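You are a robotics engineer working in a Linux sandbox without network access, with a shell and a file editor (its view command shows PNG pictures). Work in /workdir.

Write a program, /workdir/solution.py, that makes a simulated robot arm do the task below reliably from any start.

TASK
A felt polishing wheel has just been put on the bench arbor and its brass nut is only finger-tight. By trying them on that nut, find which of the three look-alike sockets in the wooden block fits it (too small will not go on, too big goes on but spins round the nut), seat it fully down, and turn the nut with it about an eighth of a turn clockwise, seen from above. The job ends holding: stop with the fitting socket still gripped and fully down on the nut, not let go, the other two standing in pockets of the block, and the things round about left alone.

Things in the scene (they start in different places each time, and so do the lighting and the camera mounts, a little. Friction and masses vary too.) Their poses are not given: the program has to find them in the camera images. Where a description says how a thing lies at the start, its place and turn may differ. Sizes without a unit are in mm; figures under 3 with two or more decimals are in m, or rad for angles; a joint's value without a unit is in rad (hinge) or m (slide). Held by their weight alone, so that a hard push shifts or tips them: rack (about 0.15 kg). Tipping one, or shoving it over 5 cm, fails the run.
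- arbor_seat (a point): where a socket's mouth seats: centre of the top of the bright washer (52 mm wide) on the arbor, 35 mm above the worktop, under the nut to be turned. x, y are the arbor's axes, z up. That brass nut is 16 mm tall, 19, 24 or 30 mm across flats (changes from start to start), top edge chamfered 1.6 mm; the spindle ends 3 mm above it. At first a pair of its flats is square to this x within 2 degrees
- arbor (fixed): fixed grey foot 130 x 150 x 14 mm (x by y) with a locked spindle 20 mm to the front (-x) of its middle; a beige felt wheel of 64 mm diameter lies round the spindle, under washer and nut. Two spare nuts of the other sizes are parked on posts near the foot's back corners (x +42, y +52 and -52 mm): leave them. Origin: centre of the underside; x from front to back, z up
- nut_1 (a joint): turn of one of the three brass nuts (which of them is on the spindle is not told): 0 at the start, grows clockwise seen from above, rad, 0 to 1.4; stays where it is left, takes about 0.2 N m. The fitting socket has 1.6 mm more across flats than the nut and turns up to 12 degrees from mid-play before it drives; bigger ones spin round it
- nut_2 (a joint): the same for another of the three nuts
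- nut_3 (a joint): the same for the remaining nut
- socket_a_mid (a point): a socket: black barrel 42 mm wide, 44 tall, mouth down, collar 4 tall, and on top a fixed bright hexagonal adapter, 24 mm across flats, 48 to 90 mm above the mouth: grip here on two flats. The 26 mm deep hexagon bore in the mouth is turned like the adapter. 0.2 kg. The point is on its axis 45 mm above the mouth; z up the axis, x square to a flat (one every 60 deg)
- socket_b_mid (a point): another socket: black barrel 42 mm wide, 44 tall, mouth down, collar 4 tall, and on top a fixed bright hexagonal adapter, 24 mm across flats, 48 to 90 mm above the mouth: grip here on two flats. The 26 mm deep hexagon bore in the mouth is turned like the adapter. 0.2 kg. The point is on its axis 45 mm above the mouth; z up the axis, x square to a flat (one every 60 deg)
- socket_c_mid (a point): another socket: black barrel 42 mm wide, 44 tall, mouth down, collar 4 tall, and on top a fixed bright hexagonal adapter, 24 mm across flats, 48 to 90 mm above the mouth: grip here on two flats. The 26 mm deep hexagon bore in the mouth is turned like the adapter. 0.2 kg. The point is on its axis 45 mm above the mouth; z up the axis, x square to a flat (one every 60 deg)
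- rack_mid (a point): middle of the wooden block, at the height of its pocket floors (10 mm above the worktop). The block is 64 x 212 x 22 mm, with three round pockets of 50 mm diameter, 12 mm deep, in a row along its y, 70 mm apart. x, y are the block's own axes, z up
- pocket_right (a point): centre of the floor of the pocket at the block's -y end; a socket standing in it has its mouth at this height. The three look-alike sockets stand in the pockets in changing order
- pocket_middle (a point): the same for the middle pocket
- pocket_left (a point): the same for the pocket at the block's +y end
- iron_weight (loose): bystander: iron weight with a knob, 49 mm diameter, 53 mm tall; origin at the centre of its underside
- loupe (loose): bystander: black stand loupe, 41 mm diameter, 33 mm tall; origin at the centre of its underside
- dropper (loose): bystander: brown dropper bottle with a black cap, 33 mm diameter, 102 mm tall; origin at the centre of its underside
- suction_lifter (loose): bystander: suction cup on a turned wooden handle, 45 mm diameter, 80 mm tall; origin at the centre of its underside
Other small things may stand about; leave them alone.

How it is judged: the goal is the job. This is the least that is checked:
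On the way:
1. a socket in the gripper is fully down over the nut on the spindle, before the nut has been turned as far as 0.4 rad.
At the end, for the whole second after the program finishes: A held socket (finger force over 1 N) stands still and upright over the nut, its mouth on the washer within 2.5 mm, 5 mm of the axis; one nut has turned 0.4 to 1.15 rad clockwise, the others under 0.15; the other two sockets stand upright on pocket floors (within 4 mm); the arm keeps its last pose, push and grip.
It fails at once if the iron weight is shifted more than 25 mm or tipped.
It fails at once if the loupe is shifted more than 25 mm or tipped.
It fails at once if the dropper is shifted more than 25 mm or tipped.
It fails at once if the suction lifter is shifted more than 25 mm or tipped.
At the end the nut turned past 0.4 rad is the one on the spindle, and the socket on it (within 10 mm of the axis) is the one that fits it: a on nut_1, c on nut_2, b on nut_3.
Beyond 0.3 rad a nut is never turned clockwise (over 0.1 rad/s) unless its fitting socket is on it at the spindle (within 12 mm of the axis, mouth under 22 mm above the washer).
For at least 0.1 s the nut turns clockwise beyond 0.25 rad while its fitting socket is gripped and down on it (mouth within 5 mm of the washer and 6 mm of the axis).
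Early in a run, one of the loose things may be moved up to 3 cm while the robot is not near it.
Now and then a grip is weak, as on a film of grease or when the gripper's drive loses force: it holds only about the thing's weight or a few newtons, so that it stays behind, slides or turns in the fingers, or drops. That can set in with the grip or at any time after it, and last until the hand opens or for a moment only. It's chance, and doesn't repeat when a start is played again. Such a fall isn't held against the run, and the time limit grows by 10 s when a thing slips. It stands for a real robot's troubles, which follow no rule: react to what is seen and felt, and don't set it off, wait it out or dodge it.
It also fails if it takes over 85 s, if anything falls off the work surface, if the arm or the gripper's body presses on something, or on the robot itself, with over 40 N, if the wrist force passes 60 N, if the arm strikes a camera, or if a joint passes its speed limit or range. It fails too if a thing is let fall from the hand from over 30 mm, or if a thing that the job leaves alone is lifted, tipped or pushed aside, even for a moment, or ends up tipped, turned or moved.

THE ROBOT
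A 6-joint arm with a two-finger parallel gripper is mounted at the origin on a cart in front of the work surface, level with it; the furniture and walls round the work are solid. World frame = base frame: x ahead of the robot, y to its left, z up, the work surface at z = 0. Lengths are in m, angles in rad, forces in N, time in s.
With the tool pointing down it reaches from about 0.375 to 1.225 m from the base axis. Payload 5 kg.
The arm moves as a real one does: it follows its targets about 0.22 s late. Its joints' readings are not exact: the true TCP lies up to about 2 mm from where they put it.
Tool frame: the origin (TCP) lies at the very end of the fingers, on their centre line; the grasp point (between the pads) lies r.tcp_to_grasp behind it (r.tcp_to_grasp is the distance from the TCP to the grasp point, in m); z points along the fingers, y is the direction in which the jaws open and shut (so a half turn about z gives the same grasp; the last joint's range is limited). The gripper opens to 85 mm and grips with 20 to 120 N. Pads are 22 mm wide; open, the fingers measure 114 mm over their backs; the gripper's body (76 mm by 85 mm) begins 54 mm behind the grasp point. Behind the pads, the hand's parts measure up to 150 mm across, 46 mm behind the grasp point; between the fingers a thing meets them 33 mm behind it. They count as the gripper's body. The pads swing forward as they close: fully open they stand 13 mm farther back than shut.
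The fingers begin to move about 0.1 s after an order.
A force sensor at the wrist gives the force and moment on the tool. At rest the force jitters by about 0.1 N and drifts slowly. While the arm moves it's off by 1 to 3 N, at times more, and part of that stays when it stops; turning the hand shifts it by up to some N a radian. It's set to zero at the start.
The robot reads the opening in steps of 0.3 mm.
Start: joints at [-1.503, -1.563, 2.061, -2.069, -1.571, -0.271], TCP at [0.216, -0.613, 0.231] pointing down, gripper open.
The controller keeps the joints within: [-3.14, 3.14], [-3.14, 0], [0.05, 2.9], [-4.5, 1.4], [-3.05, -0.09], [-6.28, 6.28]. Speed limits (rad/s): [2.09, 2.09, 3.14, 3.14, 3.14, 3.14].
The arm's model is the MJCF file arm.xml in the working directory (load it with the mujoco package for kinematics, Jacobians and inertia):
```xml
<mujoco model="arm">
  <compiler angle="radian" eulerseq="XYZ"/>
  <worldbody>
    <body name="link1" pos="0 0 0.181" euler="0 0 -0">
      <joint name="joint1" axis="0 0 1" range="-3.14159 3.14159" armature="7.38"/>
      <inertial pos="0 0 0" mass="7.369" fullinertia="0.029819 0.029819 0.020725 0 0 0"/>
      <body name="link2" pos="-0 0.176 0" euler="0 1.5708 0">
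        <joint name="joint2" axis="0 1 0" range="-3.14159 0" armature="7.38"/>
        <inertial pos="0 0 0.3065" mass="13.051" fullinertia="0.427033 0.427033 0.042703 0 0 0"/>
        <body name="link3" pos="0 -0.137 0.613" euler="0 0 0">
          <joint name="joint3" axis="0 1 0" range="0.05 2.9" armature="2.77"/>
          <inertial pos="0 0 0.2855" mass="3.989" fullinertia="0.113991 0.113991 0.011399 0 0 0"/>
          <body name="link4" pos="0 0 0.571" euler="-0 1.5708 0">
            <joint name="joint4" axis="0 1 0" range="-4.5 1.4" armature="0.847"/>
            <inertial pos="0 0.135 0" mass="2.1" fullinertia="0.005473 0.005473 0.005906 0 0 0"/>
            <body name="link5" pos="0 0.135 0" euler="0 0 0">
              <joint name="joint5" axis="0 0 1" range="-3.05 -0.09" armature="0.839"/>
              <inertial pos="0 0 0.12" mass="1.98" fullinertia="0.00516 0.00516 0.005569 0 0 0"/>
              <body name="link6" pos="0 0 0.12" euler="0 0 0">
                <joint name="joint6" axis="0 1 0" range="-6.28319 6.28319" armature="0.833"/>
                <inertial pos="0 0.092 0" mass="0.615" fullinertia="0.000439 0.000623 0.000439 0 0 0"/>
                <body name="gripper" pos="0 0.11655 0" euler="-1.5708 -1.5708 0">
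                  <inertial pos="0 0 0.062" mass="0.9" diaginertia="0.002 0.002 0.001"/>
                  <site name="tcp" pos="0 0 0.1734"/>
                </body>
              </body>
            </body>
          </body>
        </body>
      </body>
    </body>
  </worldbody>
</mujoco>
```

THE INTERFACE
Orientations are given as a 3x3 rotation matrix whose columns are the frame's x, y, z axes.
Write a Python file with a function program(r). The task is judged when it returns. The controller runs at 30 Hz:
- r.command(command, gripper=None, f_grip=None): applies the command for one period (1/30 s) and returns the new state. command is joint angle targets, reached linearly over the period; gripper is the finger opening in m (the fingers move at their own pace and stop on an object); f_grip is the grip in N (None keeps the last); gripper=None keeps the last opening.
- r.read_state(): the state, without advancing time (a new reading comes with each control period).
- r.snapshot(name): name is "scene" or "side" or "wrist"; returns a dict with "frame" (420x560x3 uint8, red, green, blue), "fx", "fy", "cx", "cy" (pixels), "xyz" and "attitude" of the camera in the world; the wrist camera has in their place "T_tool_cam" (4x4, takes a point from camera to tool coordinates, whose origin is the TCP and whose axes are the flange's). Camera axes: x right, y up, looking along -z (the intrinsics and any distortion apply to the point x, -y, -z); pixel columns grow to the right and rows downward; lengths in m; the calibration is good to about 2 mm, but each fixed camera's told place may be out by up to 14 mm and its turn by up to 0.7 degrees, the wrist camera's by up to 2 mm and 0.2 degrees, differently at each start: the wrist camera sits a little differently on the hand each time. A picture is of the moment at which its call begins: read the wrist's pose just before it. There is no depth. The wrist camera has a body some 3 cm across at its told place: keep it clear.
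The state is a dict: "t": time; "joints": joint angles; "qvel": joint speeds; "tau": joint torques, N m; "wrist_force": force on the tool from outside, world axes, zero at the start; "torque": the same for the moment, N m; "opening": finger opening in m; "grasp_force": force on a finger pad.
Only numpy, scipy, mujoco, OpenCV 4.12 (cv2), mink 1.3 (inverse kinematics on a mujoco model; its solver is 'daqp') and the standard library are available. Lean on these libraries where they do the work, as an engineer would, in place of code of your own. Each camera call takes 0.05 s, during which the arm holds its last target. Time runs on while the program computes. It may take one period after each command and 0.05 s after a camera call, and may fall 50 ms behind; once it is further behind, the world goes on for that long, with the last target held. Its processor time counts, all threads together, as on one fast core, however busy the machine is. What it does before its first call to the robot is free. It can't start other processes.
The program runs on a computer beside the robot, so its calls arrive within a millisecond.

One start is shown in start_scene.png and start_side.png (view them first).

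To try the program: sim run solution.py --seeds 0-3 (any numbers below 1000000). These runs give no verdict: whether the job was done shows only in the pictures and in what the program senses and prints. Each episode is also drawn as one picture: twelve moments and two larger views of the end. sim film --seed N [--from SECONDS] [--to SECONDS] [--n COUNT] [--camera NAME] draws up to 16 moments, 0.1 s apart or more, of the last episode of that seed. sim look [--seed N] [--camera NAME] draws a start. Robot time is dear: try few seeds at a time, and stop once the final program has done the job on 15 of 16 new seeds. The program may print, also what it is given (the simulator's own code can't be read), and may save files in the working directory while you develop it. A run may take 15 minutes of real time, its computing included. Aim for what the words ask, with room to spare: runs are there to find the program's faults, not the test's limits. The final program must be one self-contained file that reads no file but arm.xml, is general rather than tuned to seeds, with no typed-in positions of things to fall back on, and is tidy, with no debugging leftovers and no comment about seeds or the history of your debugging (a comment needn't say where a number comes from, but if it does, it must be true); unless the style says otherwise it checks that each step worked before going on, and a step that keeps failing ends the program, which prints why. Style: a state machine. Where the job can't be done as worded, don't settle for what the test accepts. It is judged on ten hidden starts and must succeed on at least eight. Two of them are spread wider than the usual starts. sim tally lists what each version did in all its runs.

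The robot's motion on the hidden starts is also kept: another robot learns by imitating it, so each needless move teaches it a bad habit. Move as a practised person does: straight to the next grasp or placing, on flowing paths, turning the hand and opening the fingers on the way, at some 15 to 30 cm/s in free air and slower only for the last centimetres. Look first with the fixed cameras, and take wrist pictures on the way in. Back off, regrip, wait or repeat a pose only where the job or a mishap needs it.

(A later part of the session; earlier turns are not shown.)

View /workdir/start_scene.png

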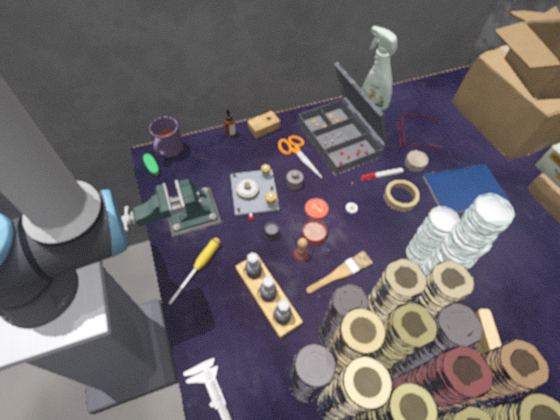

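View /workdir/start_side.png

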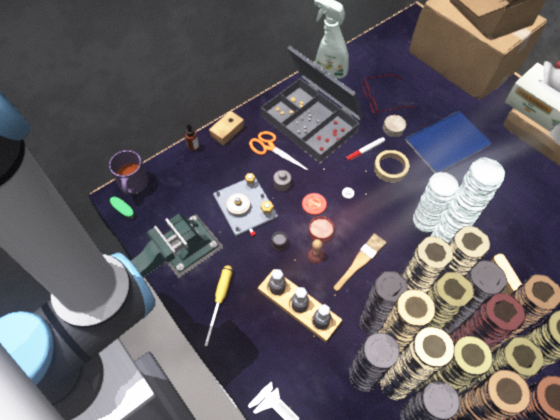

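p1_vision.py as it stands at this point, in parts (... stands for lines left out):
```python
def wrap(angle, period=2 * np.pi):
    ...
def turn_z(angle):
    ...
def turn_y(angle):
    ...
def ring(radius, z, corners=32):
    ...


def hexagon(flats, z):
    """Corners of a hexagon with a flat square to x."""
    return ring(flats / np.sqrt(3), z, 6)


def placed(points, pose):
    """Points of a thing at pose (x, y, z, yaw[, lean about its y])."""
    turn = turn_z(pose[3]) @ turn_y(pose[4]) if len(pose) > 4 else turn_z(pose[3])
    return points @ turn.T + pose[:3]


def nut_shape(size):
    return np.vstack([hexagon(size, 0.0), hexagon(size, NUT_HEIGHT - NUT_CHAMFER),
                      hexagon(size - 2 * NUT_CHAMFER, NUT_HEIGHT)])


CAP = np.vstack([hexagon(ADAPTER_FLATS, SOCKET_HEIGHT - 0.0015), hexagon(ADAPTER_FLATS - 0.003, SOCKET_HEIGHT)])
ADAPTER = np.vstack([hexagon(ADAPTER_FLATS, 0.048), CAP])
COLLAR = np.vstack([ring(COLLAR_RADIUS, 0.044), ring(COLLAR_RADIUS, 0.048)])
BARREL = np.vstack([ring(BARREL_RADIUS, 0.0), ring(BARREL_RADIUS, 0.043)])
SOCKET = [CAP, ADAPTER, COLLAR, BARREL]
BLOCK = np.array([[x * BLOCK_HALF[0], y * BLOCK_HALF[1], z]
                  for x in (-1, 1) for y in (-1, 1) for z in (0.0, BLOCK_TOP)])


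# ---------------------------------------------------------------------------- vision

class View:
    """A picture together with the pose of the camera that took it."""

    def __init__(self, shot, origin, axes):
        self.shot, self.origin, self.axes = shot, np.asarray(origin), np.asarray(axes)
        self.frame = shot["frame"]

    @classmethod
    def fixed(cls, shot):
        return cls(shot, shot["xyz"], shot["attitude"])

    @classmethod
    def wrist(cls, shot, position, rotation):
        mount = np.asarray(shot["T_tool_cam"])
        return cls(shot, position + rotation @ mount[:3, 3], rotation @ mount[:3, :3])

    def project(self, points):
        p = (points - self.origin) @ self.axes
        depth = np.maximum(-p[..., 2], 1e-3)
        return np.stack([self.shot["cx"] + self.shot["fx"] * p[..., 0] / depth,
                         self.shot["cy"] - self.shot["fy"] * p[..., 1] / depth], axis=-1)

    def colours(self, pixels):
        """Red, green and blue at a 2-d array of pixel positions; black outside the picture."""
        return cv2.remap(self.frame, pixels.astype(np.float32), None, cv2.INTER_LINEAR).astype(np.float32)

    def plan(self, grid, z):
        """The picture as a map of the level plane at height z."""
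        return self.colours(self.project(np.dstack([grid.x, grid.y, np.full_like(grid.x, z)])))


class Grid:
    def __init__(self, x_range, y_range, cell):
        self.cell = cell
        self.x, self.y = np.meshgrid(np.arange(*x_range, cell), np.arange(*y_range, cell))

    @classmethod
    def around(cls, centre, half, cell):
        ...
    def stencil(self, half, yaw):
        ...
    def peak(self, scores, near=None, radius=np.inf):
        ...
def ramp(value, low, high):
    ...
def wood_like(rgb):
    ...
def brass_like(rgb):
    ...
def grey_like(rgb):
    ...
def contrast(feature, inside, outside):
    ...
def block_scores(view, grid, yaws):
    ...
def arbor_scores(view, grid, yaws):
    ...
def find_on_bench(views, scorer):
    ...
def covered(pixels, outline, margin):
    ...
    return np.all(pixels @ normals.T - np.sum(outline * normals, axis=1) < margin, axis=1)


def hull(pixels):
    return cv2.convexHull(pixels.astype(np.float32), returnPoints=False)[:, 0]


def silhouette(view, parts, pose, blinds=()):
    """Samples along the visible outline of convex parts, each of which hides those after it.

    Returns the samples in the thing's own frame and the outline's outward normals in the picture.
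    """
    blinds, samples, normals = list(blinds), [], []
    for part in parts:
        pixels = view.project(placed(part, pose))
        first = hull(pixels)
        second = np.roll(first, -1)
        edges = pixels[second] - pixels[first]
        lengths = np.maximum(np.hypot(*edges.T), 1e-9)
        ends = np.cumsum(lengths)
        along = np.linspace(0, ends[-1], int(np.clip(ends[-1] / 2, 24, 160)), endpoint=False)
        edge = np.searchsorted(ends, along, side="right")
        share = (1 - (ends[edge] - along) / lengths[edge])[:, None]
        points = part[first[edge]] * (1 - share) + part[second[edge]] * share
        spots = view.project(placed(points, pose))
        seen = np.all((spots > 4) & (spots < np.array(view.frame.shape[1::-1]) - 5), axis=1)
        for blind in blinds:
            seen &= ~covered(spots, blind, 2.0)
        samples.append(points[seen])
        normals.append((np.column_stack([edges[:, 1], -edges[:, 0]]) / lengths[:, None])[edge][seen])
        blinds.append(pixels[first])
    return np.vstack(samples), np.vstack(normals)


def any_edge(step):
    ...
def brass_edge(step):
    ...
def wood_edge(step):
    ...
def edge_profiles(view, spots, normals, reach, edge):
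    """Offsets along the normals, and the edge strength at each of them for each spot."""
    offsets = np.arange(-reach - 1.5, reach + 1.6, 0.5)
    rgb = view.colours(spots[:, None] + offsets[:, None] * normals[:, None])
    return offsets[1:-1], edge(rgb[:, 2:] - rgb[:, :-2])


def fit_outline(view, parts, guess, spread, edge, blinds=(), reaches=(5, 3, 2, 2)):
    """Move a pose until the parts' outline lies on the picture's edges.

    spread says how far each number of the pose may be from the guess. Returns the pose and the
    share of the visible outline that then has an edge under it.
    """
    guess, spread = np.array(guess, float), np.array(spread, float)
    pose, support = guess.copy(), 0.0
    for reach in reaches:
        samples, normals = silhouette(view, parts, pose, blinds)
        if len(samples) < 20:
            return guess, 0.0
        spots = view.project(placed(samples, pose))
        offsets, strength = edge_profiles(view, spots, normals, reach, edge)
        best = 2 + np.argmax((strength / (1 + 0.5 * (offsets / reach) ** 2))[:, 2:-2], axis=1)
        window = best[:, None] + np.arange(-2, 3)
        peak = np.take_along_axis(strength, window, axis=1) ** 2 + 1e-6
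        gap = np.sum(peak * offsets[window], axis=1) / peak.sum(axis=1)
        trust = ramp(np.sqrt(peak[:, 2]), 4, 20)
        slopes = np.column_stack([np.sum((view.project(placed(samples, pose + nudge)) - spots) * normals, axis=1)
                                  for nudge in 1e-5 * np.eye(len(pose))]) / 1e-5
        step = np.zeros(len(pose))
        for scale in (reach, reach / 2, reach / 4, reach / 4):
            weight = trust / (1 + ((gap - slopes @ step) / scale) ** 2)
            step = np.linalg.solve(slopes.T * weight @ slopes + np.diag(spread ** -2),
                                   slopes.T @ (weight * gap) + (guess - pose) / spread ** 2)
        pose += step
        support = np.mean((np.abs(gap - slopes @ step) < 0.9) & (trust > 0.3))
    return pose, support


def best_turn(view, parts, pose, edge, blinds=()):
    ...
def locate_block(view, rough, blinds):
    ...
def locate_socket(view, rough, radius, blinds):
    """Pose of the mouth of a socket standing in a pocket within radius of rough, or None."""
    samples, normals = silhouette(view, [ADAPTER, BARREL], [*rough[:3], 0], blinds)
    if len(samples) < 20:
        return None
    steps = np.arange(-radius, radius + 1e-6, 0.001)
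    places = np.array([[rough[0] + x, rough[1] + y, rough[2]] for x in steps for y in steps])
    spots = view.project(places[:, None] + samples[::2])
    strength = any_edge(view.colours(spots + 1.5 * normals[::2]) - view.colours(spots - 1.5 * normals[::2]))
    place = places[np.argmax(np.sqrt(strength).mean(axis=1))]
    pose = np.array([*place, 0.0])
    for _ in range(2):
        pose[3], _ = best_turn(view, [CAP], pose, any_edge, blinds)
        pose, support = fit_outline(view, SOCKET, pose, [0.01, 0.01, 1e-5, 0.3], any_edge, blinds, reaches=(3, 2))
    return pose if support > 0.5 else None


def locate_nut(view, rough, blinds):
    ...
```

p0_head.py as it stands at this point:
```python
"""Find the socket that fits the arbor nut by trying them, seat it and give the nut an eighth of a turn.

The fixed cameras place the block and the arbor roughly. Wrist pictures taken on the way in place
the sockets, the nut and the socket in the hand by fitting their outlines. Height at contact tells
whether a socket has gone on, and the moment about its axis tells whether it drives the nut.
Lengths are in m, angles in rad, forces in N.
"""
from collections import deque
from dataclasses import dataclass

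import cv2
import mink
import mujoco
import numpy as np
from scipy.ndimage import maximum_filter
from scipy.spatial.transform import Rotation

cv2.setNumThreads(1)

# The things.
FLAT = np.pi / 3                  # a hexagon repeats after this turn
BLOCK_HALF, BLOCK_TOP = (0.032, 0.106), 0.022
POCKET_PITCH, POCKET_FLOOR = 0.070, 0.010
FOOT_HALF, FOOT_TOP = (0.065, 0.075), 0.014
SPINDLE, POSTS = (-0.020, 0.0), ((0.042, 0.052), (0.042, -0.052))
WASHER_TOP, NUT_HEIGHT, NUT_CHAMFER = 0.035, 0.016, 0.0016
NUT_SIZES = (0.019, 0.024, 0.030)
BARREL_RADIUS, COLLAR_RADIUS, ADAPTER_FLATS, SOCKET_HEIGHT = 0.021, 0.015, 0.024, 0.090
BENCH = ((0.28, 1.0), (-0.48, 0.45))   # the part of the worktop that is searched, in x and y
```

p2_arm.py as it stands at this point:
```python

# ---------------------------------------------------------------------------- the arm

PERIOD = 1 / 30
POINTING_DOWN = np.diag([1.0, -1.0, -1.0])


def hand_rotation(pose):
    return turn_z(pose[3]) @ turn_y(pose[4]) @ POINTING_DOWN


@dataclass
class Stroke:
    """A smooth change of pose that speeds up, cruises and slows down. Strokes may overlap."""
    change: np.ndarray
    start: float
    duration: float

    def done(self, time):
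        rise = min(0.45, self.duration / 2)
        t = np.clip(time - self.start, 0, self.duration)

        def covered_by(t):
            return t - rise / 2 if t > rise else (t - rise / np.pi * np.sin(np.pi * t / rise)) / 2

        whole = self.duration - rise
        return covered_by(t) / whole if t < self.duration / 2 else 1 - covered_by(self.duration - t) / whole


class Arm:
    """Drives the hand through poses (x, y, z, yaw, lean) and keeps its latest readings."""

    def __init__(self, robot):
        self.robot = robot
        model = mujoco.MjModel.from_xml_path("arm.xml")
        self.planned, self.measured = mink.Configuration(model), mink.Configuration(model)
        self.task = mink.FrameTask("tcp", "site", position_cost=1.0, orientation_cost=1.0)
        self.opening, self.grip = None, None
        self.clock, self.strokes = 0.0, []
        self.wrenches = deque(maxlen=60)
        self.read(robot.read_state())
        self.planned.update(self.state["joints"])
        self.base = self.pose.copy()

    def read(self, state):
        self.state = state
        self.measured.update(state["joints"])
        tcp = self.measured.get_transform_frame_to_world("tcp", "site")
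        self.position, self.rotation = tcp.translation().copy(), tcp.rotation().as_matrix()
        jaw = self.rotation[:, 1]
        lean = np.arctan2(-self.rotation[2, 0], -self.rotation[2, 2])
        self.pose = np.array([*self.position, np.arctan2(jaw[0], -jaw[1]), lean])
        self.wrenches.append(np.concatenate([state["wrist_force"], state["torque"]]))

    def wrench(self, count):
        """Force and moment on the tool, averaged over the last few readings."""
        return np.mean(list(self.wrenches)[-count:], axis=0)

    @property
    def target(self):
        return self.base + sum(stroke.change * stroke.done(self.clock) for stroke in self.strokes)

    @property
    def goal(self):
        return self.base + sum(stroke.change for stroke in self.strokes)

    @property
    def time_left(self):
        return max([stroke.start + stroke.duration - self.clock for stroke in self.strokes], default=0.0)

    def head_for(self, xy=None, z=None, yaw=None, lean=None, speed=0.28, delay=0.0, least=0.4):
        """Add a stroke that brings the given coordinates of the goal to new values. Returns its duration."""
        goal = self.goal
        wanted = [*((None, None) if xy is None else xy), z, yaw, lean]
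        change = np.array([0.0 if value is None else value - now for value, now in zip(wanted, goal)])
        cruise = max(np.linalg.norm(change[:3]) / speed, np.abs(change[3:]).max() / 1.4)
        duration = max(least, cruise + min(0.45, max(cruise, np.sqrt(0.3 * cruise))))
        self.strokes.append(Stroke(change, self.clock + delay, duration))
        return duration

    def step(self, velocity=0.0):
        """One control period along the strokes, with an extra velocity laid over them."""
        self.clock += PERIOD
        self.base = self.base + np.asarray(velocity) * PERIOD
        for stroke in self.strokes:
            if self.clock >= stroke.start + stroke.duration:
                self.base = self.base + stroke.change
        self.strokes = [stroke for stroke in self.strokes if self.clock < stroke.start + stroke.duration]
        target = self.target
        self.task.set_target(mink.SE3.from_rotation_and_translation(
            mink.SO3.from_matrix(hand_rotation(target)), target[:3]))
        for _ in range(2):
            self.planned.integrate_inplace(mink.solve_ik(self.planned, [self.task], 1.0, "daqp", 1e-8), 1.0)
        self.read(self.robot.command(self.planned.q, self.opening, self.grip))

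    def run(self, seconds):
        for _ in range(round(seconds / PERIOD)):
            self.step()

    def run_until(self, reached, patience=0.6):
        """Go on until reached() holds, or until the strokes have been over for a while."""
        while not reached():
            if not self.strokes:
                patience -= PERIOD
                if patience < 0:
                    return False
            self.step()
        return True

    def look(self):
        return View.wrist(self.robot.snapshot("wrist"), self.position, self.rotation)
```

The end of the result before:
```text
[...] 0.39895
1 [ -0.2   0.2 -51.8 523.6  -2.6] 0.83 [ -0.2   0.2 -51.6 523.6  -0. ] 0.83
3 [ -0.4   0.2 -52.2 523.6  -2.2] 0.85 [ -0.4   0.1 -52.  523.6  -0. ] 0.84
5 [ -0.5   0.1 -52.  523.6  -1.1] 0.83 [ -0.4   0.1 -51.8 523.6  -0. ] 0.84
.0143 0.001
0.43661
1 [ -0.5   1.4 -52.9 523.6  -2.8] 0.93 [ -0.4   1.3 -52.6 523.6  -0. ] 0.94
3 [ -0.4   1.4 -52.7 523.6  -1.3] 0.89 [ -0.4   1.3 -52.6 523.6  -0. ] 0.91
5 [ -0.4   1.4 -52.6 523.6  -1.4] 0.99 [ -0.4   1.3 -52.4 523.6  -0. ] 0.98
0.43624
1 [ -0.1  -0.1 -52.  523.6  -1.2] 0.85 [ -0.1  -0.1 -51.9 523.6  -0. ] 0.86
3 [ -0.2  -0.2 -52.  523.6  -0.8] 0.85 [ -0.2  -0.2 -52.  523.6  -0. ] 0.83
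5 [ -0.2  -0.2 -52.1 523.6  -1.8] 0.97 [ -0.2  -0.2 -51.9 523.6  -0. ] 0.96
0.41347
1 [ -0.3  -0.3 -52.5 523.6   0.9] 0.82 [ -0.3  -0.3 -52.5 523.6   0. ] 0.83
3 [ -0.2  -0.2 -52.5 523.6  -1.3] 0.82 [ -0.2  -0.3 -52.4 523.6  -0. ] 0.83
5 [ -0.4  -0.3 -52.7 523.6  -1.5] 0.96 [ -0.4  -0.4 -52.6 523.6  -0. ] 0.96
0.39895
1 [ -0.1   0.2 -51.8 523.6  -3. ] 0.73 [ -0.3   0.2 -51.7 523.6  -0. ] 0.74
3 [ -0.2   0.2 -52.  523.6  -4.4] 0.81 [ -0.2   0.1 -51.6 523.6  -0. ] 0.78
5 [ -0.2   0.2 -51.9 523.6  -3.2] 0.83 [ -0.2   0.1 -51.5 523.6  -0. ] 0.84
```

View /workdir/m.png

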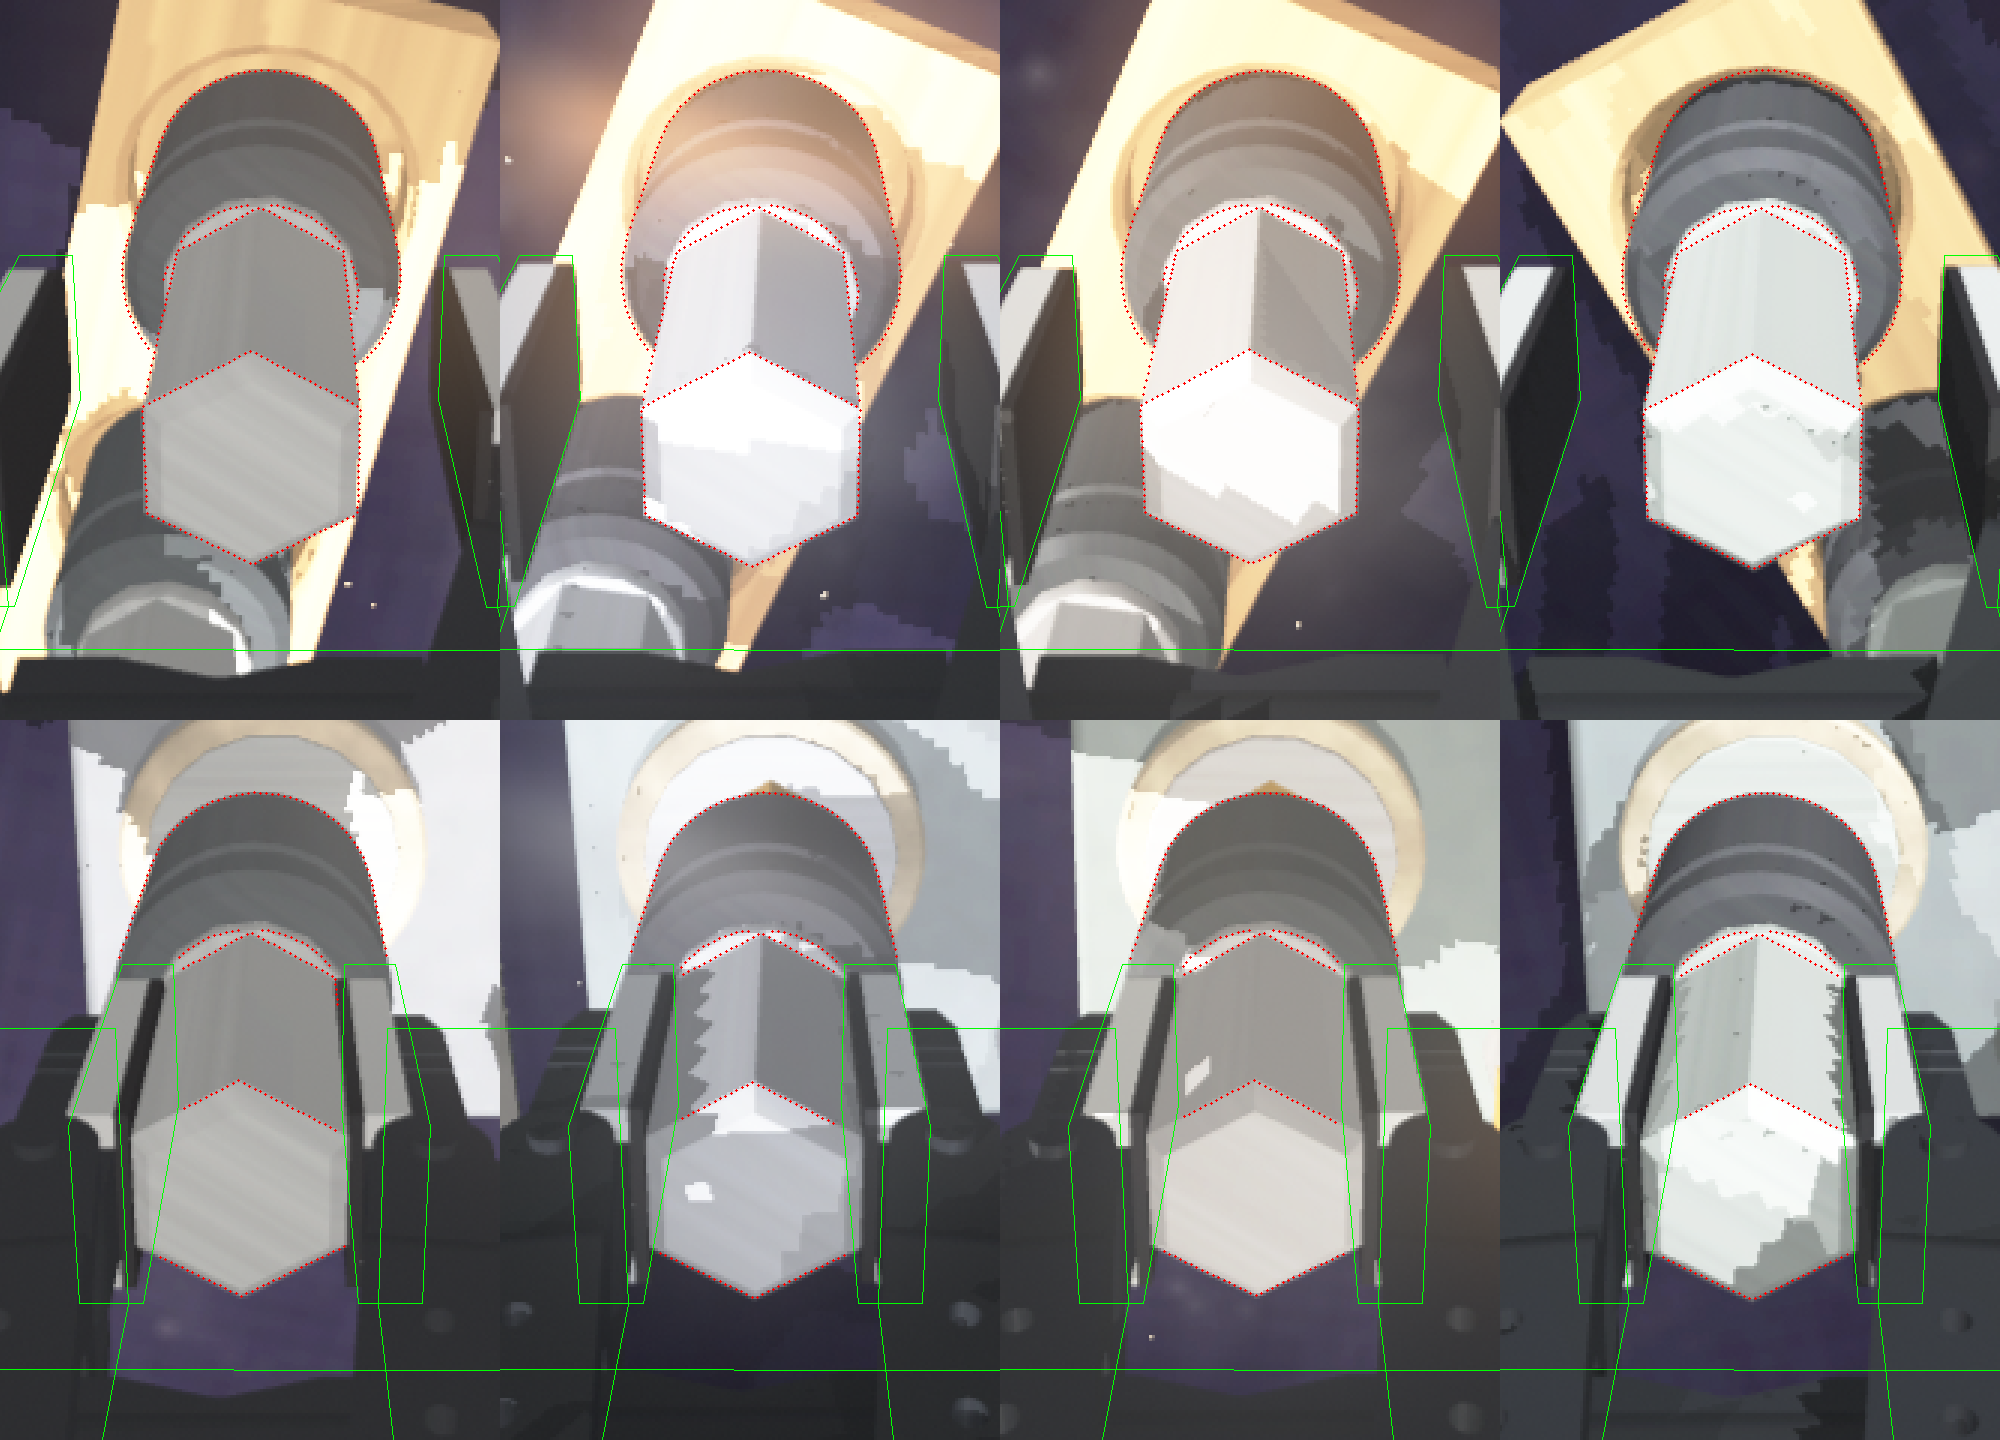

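```bash
cd /workdir; python - <<'E'
import re
s=open('p1_vision.py').read()
s=s.replace('''COLLAR = np.vstack([ring(COLLAR_RADIUS, 0.044), ring(COLLAR_RADIUS, 0.048)])
BARREL = np.vstack([ring(BARREL_RADIUS, 0.0), ring(BARREL_RADIUS, 0.043)])''','''COLLAR = ring(COLLAR_RADIUS, 0.048)
BARREL = np.vstack([ring(BARREL_RADIUS - 0.0007, 0.0), ring(BARREL_RADIUS, 0.0007), ring(BARREL_RADIUS, 0.043)])''')
s=re.sub(r"BLOCK = np.array\(\[\[x.*\n.*\n","BLOCK = box((-BLOCK_HALF[0], BLOCK_HALF[0]), (-BLOCK_HALF[1], BLOCK_HALF[1]), (0.0, BLOCK_TOP))\n",s)
s=s.replace('''def placed(''','''def box(xs, ys, zs):
    return np.array([[x, y, z] for x in xs for y in ys for z in zs])


def placed(''')
s=s.replace('''CAP = np''','''def gripper_shape(opening):
    """Boxes round the pads, links and palm, in the hand's frame (origin at the TCP, z up the wrist)."""
    tip = 0.013 * (opening / 0.085) ** 2
    parts = [box((-0.03, 0.012), (-0.04, 0.04), (0.075, 0.09))]
    for side in (-1, 1):
        parts.append(box((-0.011, 0.011), side * (opening / 2 + np.array([0, 0.007])), (tip, tip + 0.04)))
        parts.append(box((-0.018, 0.018), (side * (opening / 2 + 0.003), side * 0.08), (tip + 0.032, 0.08)))
    return parts


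POINTING_DOWN = np.diag([1.0, -1.0, -1.0])   # the tool's axes in the hand's frame
CAP = np''')
a=s.index('class View');b=s.index('    def project')
s=s[:a]+'''class View:
    """A picture with the pose of its camera, and the outlines of what is known to block its sight."""

    def __init__(self, shot, origin, axes):
        self.shot, self.origin, self.axes = shot, np.asarray(origin), np.asarray(axes)
        self.frame, self.blinds = shot["frame"], []

    @classmethod
    def fixed(cls, shot):
        return cls(shot, shot["xyz"], shot["attitude"])

    @classmethod
    def wrist(cls, shot, opening):
        """A wrist picture, in the hand's frame."""
        mount = POINTING_DOWN @ np.asarray(shot["T_tool_cam"])[:3]
        view = cls(shot, mount[:, 3], mount[:, :3])
        for part in gripper_shape(opening):
            view.block(part)
        return view

    def moved(self, position, axes):
        """The same view, given the pose of the frame it is in."""
        view = View(self.shot, position + axes @ self.origin, axes @ self.axes)
        view.blinds = list(self.blinds)
        return view

    def block(self, points):
        pixels = self.project(points)
        self.blinds.append(pixels[hull(pixels)])

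'''+s[b:]
s=s.replace("list(blinds), [], []","list(view.blinds), [], []").replace(", blinds=()","").replace(", blinds)",")").replace(", blinds,\n                          reaches",",\n                          reaches").replace(", blinds, ",", ")
s+='''
def locate_held(view, last):
    """Pose of the socket between the fingers in the hand's frame, or None. It may have slid or swung."""
    spread = [0.004, 0.003, 0.005, 1e-3, 0.05]
    pose, support = fit_outline(view, SOCKET, last, spread, any_edge)
    if support > 0.6:
        return pose
    samples, normals = silhouette(view, SOCKET, last)
    pivot = np.array([0.0, 0.0, 0.012])
    trials = np.array([[*(pivot + turn_y(lean) @ [x, last[1], z - pivot[2]]), last[3], lean]
                       for lean in np.arange(-0.3, 0.31, 0.05) for x in (-0.003, 0, 0.003)
                       for z in np.arange(-0.088, -0.044, 0.002)])
    scores = outline_scores(view, np.array([placed(samples, trial) for trial in trials]), normals)
    fits = [fit_outline(view, SOCKET, trials[index], spread, any_edge) for index in np.argsort(scores)[-3:]]
    pose, support = max(fits, key=lambda fit: fit[1])
    return pose if support > 0.55 else None

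'''
a=s.index("    spots = view.project(places[:, None]");b=s.index("    pose = np.array([*place, 0.0])")
s=s[:a]+"    place = places[np.argmax(outline_scores(view, places[:, None] + samples, normals))]\n"+s[b:]
s=s.replace('''def fit_outline''','''def outline_scores(view, outlines, normals):
    """How much edge lies under each of many copies of an outline."""
    spots, across = view.project(outlines[:, ::2]), 1.5 * normals[::2]
    return np.sqrt(any_edge(view.colours(spots + across) - view.colours(spots - across))).mean(axis=1)


def fit_outline''')
s=s.replace('''def placed(points, pose):
    """Points of a thing at pose (x, y, z, yaw[, lean about its y])."""
    turn = turn_z(pose[3]) @ turn_y(pose[4]) if len(pose) > 4 else turn_z(pose[3])
''','''def placed(points, pose):
    """Points of a thing at (x, y, z, yaw[, lean]): turned about z, then leant about y."""
    turn = turn_y(pose[4]) @ turn_z(pose[3]) if len(pose) > 4 else turn_z(pose[3])
''')
open('p1_vision.py','w').write(s)
s=open('p0_head.py').read().replace("0.024, 0.090","0.024, 0.090").replace("0.021, 0.015,","0.021, 0.0144,");open('p0_head.py','w').write(s)
s=open('p2_arm.py').read()
s=s.replace("POINTING_DOWN = np.diag([1.0, -1.0, -1.0])\n","")
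s=s.replace('''def hand_rotation(pose):
    return turn_z(pose[3]) @ turn_y(pose[4]) @ POINTING_DOWN''','''def hand_axes(yaw, lean):
    return turn_z(yaw) @ turn_y(lean)''').replace("hand_rotation(target)","hand_axes(*target[3:]) @ POINTING_DOWN")
s=s.replace('''        self.position, self.rotation = tcp.translation().copy(), tcp.rotation().as_matrix()
        jaw = self.rotation[:, 1]
        lean = np.arctan2(-self.rotation[2, 0], -self.rotation[2, 2])
        self.pose = np.array([*self.position, np.arctan2(jaw[0], -jaw[1]), lean])
''','''        self.position, self.axes = tcp.translation().copy(), tcp.rotation().as_matrix() @ POINTING_DOWN
        self.pose = np.array([*self.position, np.arctan2(-self.axes[0, 1], self.axes[1, 1]),
                              np.arctan2(-self.axes[2, 0], self.axes[2, 2])])
''')
a=s.index("    def look(")
s=s[:a]+'''    def halt(self):
        self.base, self.strokes = self.target, []

    def look(self):
        """A wrist picture as a view in the hand's frame and as a view in the world."""
        view = View.wrist(self.robot.snapshot("wrist"), self.state["opening"])
        return view, view.moved(self.position, self.axes)

'''
open('p2_arm.py','w').write(s)
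E
cat > p3_job.py <<'E'

# ---------------------------------------------------------------------------- the job

OPEN, GRIP_FORCE = 0.050, 40.0
GRIP_HEIGHT = 0.0525      # TCP above a socket's mouth: the fingertips just clear its collar
CARRY_HEIGHT = 0.118      # a carried socket's mouth passes over the other sockets and the bystanders
FINGER_CLEARANCE = 0.025  # fingertips above an adapter that they pass over
CREEP = 0.012             # m/s, while feeling for a contact
TOUCH = 4.0               # this much upward force is a contact
DRIVE_MOMENT = 0.12       # N m: more than a spinning socket's rubbing, less than the nut takes
FREE_TURN = 0.40          # a socket that turns this far without driving is too big
NUT_TURN = np.pi / 4
NUT_TOP = WASHER_TOP + NUT_HEIGHT


class Failure(Exception):
    """A step keeps failing."""


class Slip(Exception):
    """The socket has moved in the fingers or left them."""


class Job:
    """The state machine: each state is a method that does one step and returns the next state."""

    def __init__(self, robot):
        self.robot, self.arm = robot, Arm(robot)
        self.arm.grip = GRIP_FORCE
        self.setbacks = Counter()
        self.block = None         # rough (x, y, yaw)
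        self.pockets = None       # centres of the pocket floors, in the order of trying
        self.sockets = None       # (x, y, z, yaw) of each socket where it last stood
        self.nut = None           # (x, y, z, yaw) of the nut's underside
        self.nut_size = None
        self.heading = None       # the hand's yaw on the nut, with the camera leading the way there
        self.current = 0          # which socket is being tried
        self.verdicts = []        # why each socket tried so far was put back
        self.held = None          # pose of the held socket in the hand's frame
        self.gripped = None       # that pose, and the opening, as they were when the fingers shut
        self.grip_opening = None
        self.height_error = 0.0   # of the wrist camera's heights
        self.after_grip = self.carry
        self.tare = np.zeros(6)
        self.turned = 0.0         # how far the nut has been driven

    def run(self):
        state = self.survey
        while state is not None:
            try:
                state = state()
            except Slip as slip:
                self.setback("keeping hold of the socket", slip, limit=6)
                state = self.recover

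    def say(self, text):
        print(f"{self.arm.state['t']:5.1f} s  {text}")

    def setback(self, step, reason, limit=3):
        self.setbacks[step] += 1
        self.say(f"{step}: {reason}")
        if self.setbacks[step] > limit:
            raise Failure(f"{step} keeps failing: {reason}")

    # ------------------------------------------------------------------ the socket in the hand

    @property
    def mouth(self):
        """Where the held socket's mouth is."""
        return self.arm.position + self.arm.axes @ self.held[:3] - [0, 0, self.height_error]

    @property
    def wanted(self):
        """Whether the current socket has still to be tried, rather than put back."""
        return self.after_grip != self.put_back

    def hand_for(self, mouth, yaw):
        """Where the TCP must be for the held socket to stand upright with its mouth at a point."""
        return np.array(mouth) + [0, 0, self.height_error] - hand_axes(yaw, self.upright_lean()) @ self.held[:3]

    def upright_lean(self):
        return -self.held[4] if abs(self.held[4]) > 0.012 else 0.0

    def hand_yaw(self, hexagon_yaw, near):
        """The yaw closest to near at which the pads are square to a hexagon's flats."""
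        return near + wrap(hexagon_yaw + np.pi / 2 - near, FLAT)

    def socket_in_hand(self):
        return self.arm.state["opening"] > ADAPTER_FLATS - 0.005

    def grip_is_sound(self):
        state = self.arm.state
        return (state["grasp_force"] > GRIP_FORCE / 3 and abs(state["opening"] - self.grip_opening) < 0.001
                and abs(self.held[2] - self.gripped[2]) < 0.0025 and abs(self.held[4] - self.gripped[4]) < 0.03)

    def carry_until(self, reached):
        self.arm.run_until(lambda: reached() or not self.socket_in_hand())
        if not self.socket_in_hand():
            raise Slip("the fingers have shut on nothing")

    def look_at_held(self):
        """Update the held socket's pose from a wrist picture, and return the picture's world view."""
        in_hand, in_world = self.arm.look()
        held = locate_held(in_hand, self.held)
        if held is None:
            raise Slip("the socket is not to be seen between the fingers")
        self.held = held
        return in_world

    # ------------------------------------------------------------------ contact

    def load(self, count=1):
        return self.arm.wrench(count) - self.tare

    def comply(self, push, slack):
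        """A velocity that keeps up a downward push and gives way to sideways forces over slack."""
        force = self.load(3)[:3]
        sideways = force[:2] * max(0.0, 1 - slack / max(np.hypot(*force[:2]), 1e-6))
        return np.clip([*(2e-4 * sideways), 1.5e-4 * (force[2] - push), 0, 0], -0.003, 0.003)

    def feel_down(self, surface):
        """Creep down until something bears the socket, which should be at surface or above it."""
        arm = self.arm
        while arm.position[2] > surface + GRIP_HEIGHT - 0.012:
            if not self.socket_in_hand():
                raise Slip("the fingers have shut on nothing")
            arm.step(self.comply(0, 3.0) * [1, 1, 0, 0, 0] - [0, 0, CREEP, 0, 0])
            if self.load()[2] > TOUCH:
                arm.halt()
                arm.base[2] = arm.position[2]
                return
        raise Slip("nothing is felt under the socket")

    def lower_onto(self, height, surface):
        """Come down briskly to just above height, then feel the way down, no further than surface."""
        arm = self.arm
        stop = self.hand_for([0, 0, height + 0.004], arm.goal[3])[2]
        if stop < arm.goal[2]:
            arm.head_for(z=stop, speed=0.2)
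        self.carry_until(lambda: self.mouth[2] < height + 0.012 and not arm.strokes)
        self.tare = arm.wrench(3)
        self.feel_down(surface)

    def press(self, seconds, search):
        """Bear on the nut, with a twist and a small spiral if search. True if the socket starts to go on."""
        arm, start, offset = self.arm, self.arm.position[2], np.zeros(5)
        steps = round(seconds / PERIOD)
        for share in np.arange(1, steps + 1) / steps:
            radius, angle = 0.002 * np.sin(np.pi * share) * search, 6 * np.pi * share
            previous, offset = offset, np.array([radius * np.cos(angle), radius * np.sin(angle), 0,
                                                 0.1 * np.sin(4 * np.pi * share) * search, 0])
            arm.step(self.comply(8.0, 5.0 if search else 1.5) + (offset - previous) / PERIOD)
            if arm.position[2] < start - 0.0003 and self.load(2)[2] < TOUCH / 2:
                return True
        return False

    # ------------------------------------------------------------------ states

    def survey(self):
        """Place the block and the arbor roughly with the fixed cameras."""
        views = [View.fixed(self.robot.snapshot(name)) for name in ("scene", "side")]
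        block, block_score = find_on_bench(views, block_scores)
        arbor, arbor_score = find_on_bench(views, arbor_scores)
        if block_score < 0.3 or arbor_score < 0.4:
            self.setback("the survey", "the block or the arbor is not to be seen")
            return self.survey
        self.block = block
        self.nut = np.array([*placed(np.array([*SPINDLE, WASHER_TOP]), [*arbor[:2], 0, arbor[2]]), arbor[2]])
        self.lay_out_pockets([*block[:2], 0, block[2]])
        way = self.nut[:2] - block[:2]
        self.heading = self.hand_yaw(arbor[2], np.arctan2(way[1], way[0]))
        return self.approach

    def lay_out_pockets(self, block):
        pockets = placed(np.array([[0, side * POCKET_PITCH, POCKET_FLOOR] for side in (-1, 0, 1)]), block)
        self.pockets = sorted(pockets, key=lambda pocket: np.linalg.norm(pocket - self.nut[:3]))

    def approach(self):
        """Go to the pocket nearest the arbor, and place the block and its sockets on the way in."""
        arm, first = self.arm, self.pockets[0][:2]
        arm.opening = OPEN
        duration = arm.head_for(xy=first)
        arm.head_for(yaw=self.heading, least=duration - 0.4)
        arm.run_until(lambda: np.linalg.norm(arm.position[:2] - first) < 0.10)
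        while (block := locate_block(view := arm.look()[1], self.block)) is None:
            self.setback("finding the block", "its outline is not to be seen")
            arm.run(0.15)
        self.lay_out_pockets(block)
        found = [locate_socket(view, pocket, 0.004) for pocket in self.pockets]
        self.sockets = [np.array([*pocket, self.heading - np.pi / 2]) if socket is None else socket
                        for pocket, socket in zip(self.pockets, found)]
        return self.reach

    def reach(self):
        """Bring the open fingers round the current socket's adapter, checking its pose on the way down."""
        arm, socket = self.arm, self.sockets[self.current]
        over = socket[2] + SOCKET_HEIGHT + FINGER_CLEARANCE
        near = arm.goal[3] if self.after_grip == self.turn else self.heading
        yaw = self.hand_yaw(socket[3], near)
        distance = np.linalg.norm(arm.goal[:2] - socket[:2])
        delay = 0.0
        if distance > 0.012 and arm.goal[2] < over:
            delay = arm.head_for(z=over) - 0.2
        travel = delay + arm.head_for(xy=socket[:2], yaw=yaw, lean=0.0, delay=delay)
        height = socket[2] + GRIP_HEIGHT
        fall = max(arm.goal[2] - over, 0.0) / 0.2
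        arm.head_for(z=height, speed=0.2, delay=max(travel - 0.25 - fall, 0.0) if distance > 0.012 else 0.0)
        arm.run_until(lambda: np.linalg.norm(arm.position[:2] - socket[:2]) < 0.02 and arm.position[2] < over + 0.06)
        seen = locate_socket(arm.look()[1], socket, 0.005)
        if seen is None:
            arm.halt()
            self.setback("reaching for a socket", "it is not where it should be")
            return self.search
        self.sockets[self.current] = seen
        arm.head_for(xy=seen[:2], yaw=self.hand_yaw(seen[3], yaw))
        arm.run_until(lambda: not arm.strokes and np.linalg.norm(arm.position - arm.goal[:3]) < 0.006)
        return self.grip

    def grip(self):
        """Shut the fingers and check that they hold two flats."""
        arm = self.arm
        arm.opening = 0.0
        arm.run_until(lambda: arm.state["grasp_force"] > GRIP_FORCE / 2, patience=0.8)
        arm.run(0.1)
        nominal = np.array([0, 0, -GRIP_HEIGHT, FLAT / 2, 0])
        held = locate_held(arm.look()[0], nominal)
        self.grip_opening = arm.state["opening"]
        if held is None or abs(self.grip_opening - ADAPTER_FLATS) > 0.002 or arm.state["grasp_force"] < GRIP_FORCE / 2:
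            self.setback("gripping", f"{1000 * self.grip_opening:.1f} mm at {arm.state['grasp_force']:.0f} N")
            self.release()
            return self.reach
        self.held = self.gripped = held
        if self.sockets[self.current][2] < POCKET_FLOOR + 0.001:
            self.height_error += self.mouth[2] - self.sockets[self.current][2]
        return self.after_grip

    def release(self):
        self.arm.opening = OPEN
        self.arm.run_until(lambda: self.arm.state["opening"] > ADAPTER_FLATS + 0.010)

    def lift_towards(self, place, yaw):
        """Lift the socket, check that it has come along, and set off for a place. False if it slides."""
        arm, start = self.arm, self.mouth[2]
        arm.head_for(z=self.hand_for([0, 0, CARRY_HEIGHT], yaw)[2])
        self.carry_until(lambda: self.mouth[2] > start + 0.008)
        self.look_at_held()
        if not self.grip_is_sound():
            raise Slip("the socket slides as it is lifted")
        arm.head_for(xy=self.hand_for([*place[:2], 0], yaw)[:2], yaw=yaw, delay=max(arm.time_left - 0.25, 0.0))

    def carry(self):
        """Take the socket to the nut, placing the nut as the camera passes over it."""
        arm = self.arm
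        self.lift_towards(self.nut, self.heading)
        self.carry_until(lambda: np.linalg.norm(self.mouth[:2] - self.nut[:2]) < 0.09)
        view = self.look_at_held()
        view.block(placed(BARREL, self.held) @ arm.axes.T + arm.position)
        found = locate_nut(view, self.nut)
        if found is None and self.nut_size is None:
            return self.find_nut
        if found is not None:
            self.note_nut(*found)
        return self.seat

    def note_nut(self, pose, size):
        if size != self.nut_size:
            self.say(f"the nut is {1000 * size:.0f} mm across flats")
        self.nut, self.nut_size = pose, size
        self.heading = self.hand_yaw(pose[3], self.heading)

    def find_nut(self):
        """Look for the nut again, from straight above and standing still."""
        self.setback("finding the nut", "its outline is not to be seen")
        back = 0.06 + 0.01 * self.setbacks["finding the nut"]
        self.arm.head_for(xy=self.nut[:2] - back * turn_z(self.heading)[:2, 0])
        self.carry_until(lambda: False)
        found = locate_nut(self.look_at_held(), self.nut)
        if found is None:
            return self.find_nut
        self.note_nut(*found)
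        return self.seat

    def aim(self, place, yaw):
        return self.arm.head_for(xy=self.hand_for([*place[:2], 0], yaw)[:2], yaw=yaw, lean=self.upright_lean())

    def descend(self, place, yaw, height, surface):
        """Bring the socket down at a place, with a last look at how it hangs, until something bears it."""
        arm = self.arm
        self.aim(place, yaw)
        self.carry_until(lambda: arm.time_left < 0.25)
        arm.head_for(z=self.hand_for([0, 0, height + 0.004], yaw)[2], speed=0.2)
        self.carry_until(lambda: self.mouth[2] < height + 0.055)
        self.look_at_held()
        self.aim(place, yaw)
        arm.head_for(z=self.hand_for([0, 0, height + 0.004], yaw)[2], least=0.3)
        self.carry_until(lambda: not arm.strokes)
        self.tare = arm.wrench(4)
        self.feel_down(surface)

    def seat(self):
        """Lower the socket over the nut, and judge by its height whether it has gone on."""
        self.descend(self.nut, self.heading, NUT_TOP, WASHER_TOP)
        must_go_on = self.verdicts.count("too small") >= NUT_SIZES.index(self.nut_size)
        while self.mouth[2] > WASHER_TOP + 0.0015 and (self.press(0.4, False) or (must_go_on and self.press(2.5, True))):
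            self.feel_down(WASHER_TOP)
        self.look_at_held()
        gap = self.mouth[2] - WASHER_TOP
        self.say(f"socket {self.current + 1} stops {1000 * gap:.1f} mm above the washer")
        if gap > 0.002:
            self.reject("too small")
        else:
            self.after_grip = self.turn
        return self.after_grip if self.grip_is_sound() else self.regrip

    def reject(self, verdict):
        self.say(f"socket {self.current + 1} is {verdict}")
        self.verdicts.append(verdict)
        self.after_grip = self.put_back

    def turn(self):
        """Turn clockwise, counting the turn only while the nut's resistance is felt."""
        arm = self.arm
        start, rate, driving = arm.pose[3], 0.0, False
        while True:
            left = NUT_TURN - self.turned - (arm.pose[3] - arm.target[3])
            if left < 0.005:
                break
            rate = min(rate + 2.0 * PERIOD, 0.6, np.sqrt(3.0 * left))
            before = arm.pose[3]
            arm.step(self.comply(3.0, 4.0) + self.spin(rate))
            if not self.grip_is_sound():
                self.setback("turning", "the grip gives way")
                return self.regrip
            driving = self.load(4)[5] > DRIVE_MOMENT
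            if driving:
                self.turned += before - arm.pose[3]
            elif start - arm.pose[3] > FREE_TURN + self.turned:
                self.say(f"socket {self.current + 1} spins at {self.load(8)[5]:.2f} N m")
                self.turned = 0.0
                self.reject("too big")
                return self.put_back
        self.turned += arm.pose[3] - arm.target[3]
        self.say(f"socket {self.current + 1} drives the nut at {self.load(8)[5]:.2f} N m")
        return self.hold

    def spin(self, rate):
        """The hand's velocity for a clockwise turn; the socket's axis lies between the pads."""
        return np.array([0, 0, 0, -rate, 0])

    def hold(self):
        """Come to rest, and check that the socket is still firmly held and fully down."""
        for _ in range(round(0.6 / PERIOD)):
            self.arm.step(self.comply(3.0, 4.0))
        self.look_at_held()
        gap = self.mouth[2] - WASHER_TOP
        if not self.grip_is_sound():
            self.setback("holding", "the grip gives way")
            self.after_grip = self.hold
            return self.regrip
        if gap > 0.002:
            self.setback("holding", "the socket is not fully down")
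            self.feel_down(WASHER_TOP)
            return self.hold
        self.say(f"done: nut turned about {self.turned:.2f} rad, mouth {1000 * gap:.1f} mm above the washer, "
                 f"{1000 * np.linalg.norm(self.mouth[:2] - self.nut[:2]):.1f} mm off the axis, "
                 f"grip {self.arm.state['grasp_force']:.0f} N")
        return None

    def put_back(self):
        """Stand the socket in its pocket, turning the hand for the next socket on the way."""
        following = (self.current + 1) % 3
        pocket, yaw = self.pockets[self.current], self.hand_yaw(self.sockets[following][3], self.heading)
        self.lift_towards(pocket, yaw)
        self.carry_until(lambda: self.arm.time_left < 0.4)
        self.descend(pocket, yaw, POCKET_FLOOR, POCKET_FLOOR)
        self.look_at_held()
        if self.mouth[2] > POCKET_FLOOR + 0.004:
            self.setback("putting a socket back", "it stops above the pocket's floor")
            return self.put_back
        self.note_standing(POCKET_FLOOR)
        self.release()
        if len(self.verdicts) >= 6:
            raise Failure("no socket fits, though each was tried twice")
        self.current, self.after_grip = following, self.carry
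        return self.reach

    def note_standing(self, height):
        self.sockets[self.current] = np.array([*self.mouth[:2], height, self.arm.pose[3] + np.pi / 2])

    def regrip(self):
        """Let go of the socket, which stands on something, and take hold of it afresh."""
        self.say("regripping")
        self.arm.halt()
        self.note_standing(self.mouth[2])
        self.release()
        return self.reach

    def recover(self):
        self.arm.halt()
        self.arm.run(0.5)
        self.arm.look()
        self.arm.head_for(z=0.25);self.arm.run(1.5);self.arm.look()
        raise Failure("todo")

    def search(self):
        raise Failure("todo")


def program(r):
    try:
        Job(r).run()
    except Failure as failure:
        print(f"giving up: {failure}")
E
sed -i 's/import deque/import Counter, deque/' p0_head.py
cat > mk.sh <<'E'
cat p0_head.py p1_vision.py p2_arm.py p3_job.py > solution.py; cat solution.py rec.py > dev.py; cat p0_head.py p1_vision.py > vis.py
E
sh mk.sh; sim run dev.py --seeds 2-5
```

```text
seed 2: ran (31.27 s, 0.11 s of it while the program computed)
  peaks (forces smoothed over 0.04 s; joint_speed as a share of its limit): {'wrist_N': 48.39, 'joint_speed': 0.3}
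  printed:
      6.2 s  the nut is 30 mm across flats
      8.2 s  socket 1 stops 16.3 mm above the washer
      8.2 s  socket 1 is too small
     17.3 s  socket 2 stops 16.3 mm above the washer
     17.3 s  socket 2 is too small
     27.6 s  socket 3 stops -0.2 mm above the washer
     29.3 s  socket 3 drives the nut at 0.19 N m
     29.9 s  done: nut turned about 0.78 rad, mouth 0.3 mm above the washer, 1.4 mm off the axis, grip 42 N
    saved d/r_0.40975.pkl
seed 3: ran (22.59 s, 0.11 s of it while the program computed)
  peaks (forces smoothed over 0.04 s; joint_speed as a share of its limit): {'wrist_N': 26.1, 'joint_speed': 0.32}
  printed:
      6.3 s  the nut is 30 mm across flats
      8.3 s  socket 1 stops 17.2 mm above the washer
      8.3 s  socket 1 is too small
     18.8 s  socket 2 stops 0.4 mm above the washer
     20.6 s  socket 2 drives the nut at 0.23 N m
     21.2 s  done: nut turned about 0.78 rad, mouth 0.6 mm above the washer, 1.0 mm off the axis, grip 41 N
    saved d/r_0.42190.pkl
seed 4: ran (31.9 s, 0.1 s of it while the program computed)
  peaks (forces smoothed over 0.04 s; joint_speed as a share of its limit): {'wrist_N': 26.68, 'joint_speed': 0.33}
  printed:
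      6.3 s  the nut is 30 mm across flats
      8.4 s  socket 1 stops 15.2 mm above the washer
      8.4 s  socket 1 is too small
     17.6 s  socket 2 stops 16.1 mm above the washer
     17.6 s  socket 2 is too small
     28.1 s  socket 3 stops 0.0 mm above the washer
     29.9 s  socket 3 drives the nut at 0.22 N m
     30.6 s  done: nut turned about 0.78 rad, mouth 0.0 mm above the washer, 0.6 mm off the axis, grip 41 N
    saved d/r_0.42754.pkl
seed 5: ran (35.11 s, 0.11 s of it while the program computed)
  peaks (forces smoothed over 0.04 s; joint_speed as a share of its limit): {'wrist_N': 26.71, 'joint_speed': 0.52}
  printed:
      5.9 s  the nut is 19 mm across flats
      8.9 s  socket 1 stops -0.0 mm above the washer
     10.0 s  socket 1 spins at -0.00 N m
     10.0 s  socket 1 is too big
     19.9 s  socket 2 stops 0.0 mm above the washer
     20.9 s  socket 2 spins at -0.00 N m
     20.9 s  socket 2 is too big
     31.2 s  socket 3 stops -0.1 mm above the washer
     33.2 s  socket 3 drives the nut at 0.20 N m
     33.8 s  done: nut turned about 0.78 rad, mouth 0.7 mm above the washer, 1.7 mm off the axis, grip 41 N
    saved d/r_0.42770.pkl
seed 2 drawn, picture: /workdir/pics/film_13_2.png
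seed 3 drawn, picture: /workdir/pics/film_13_3.png
seed 4 drawn, picture: /workdir/pics/film_13_4.png
seed 5 drawn, picture: /workdir/pics/film_13_5.png
4 run
```

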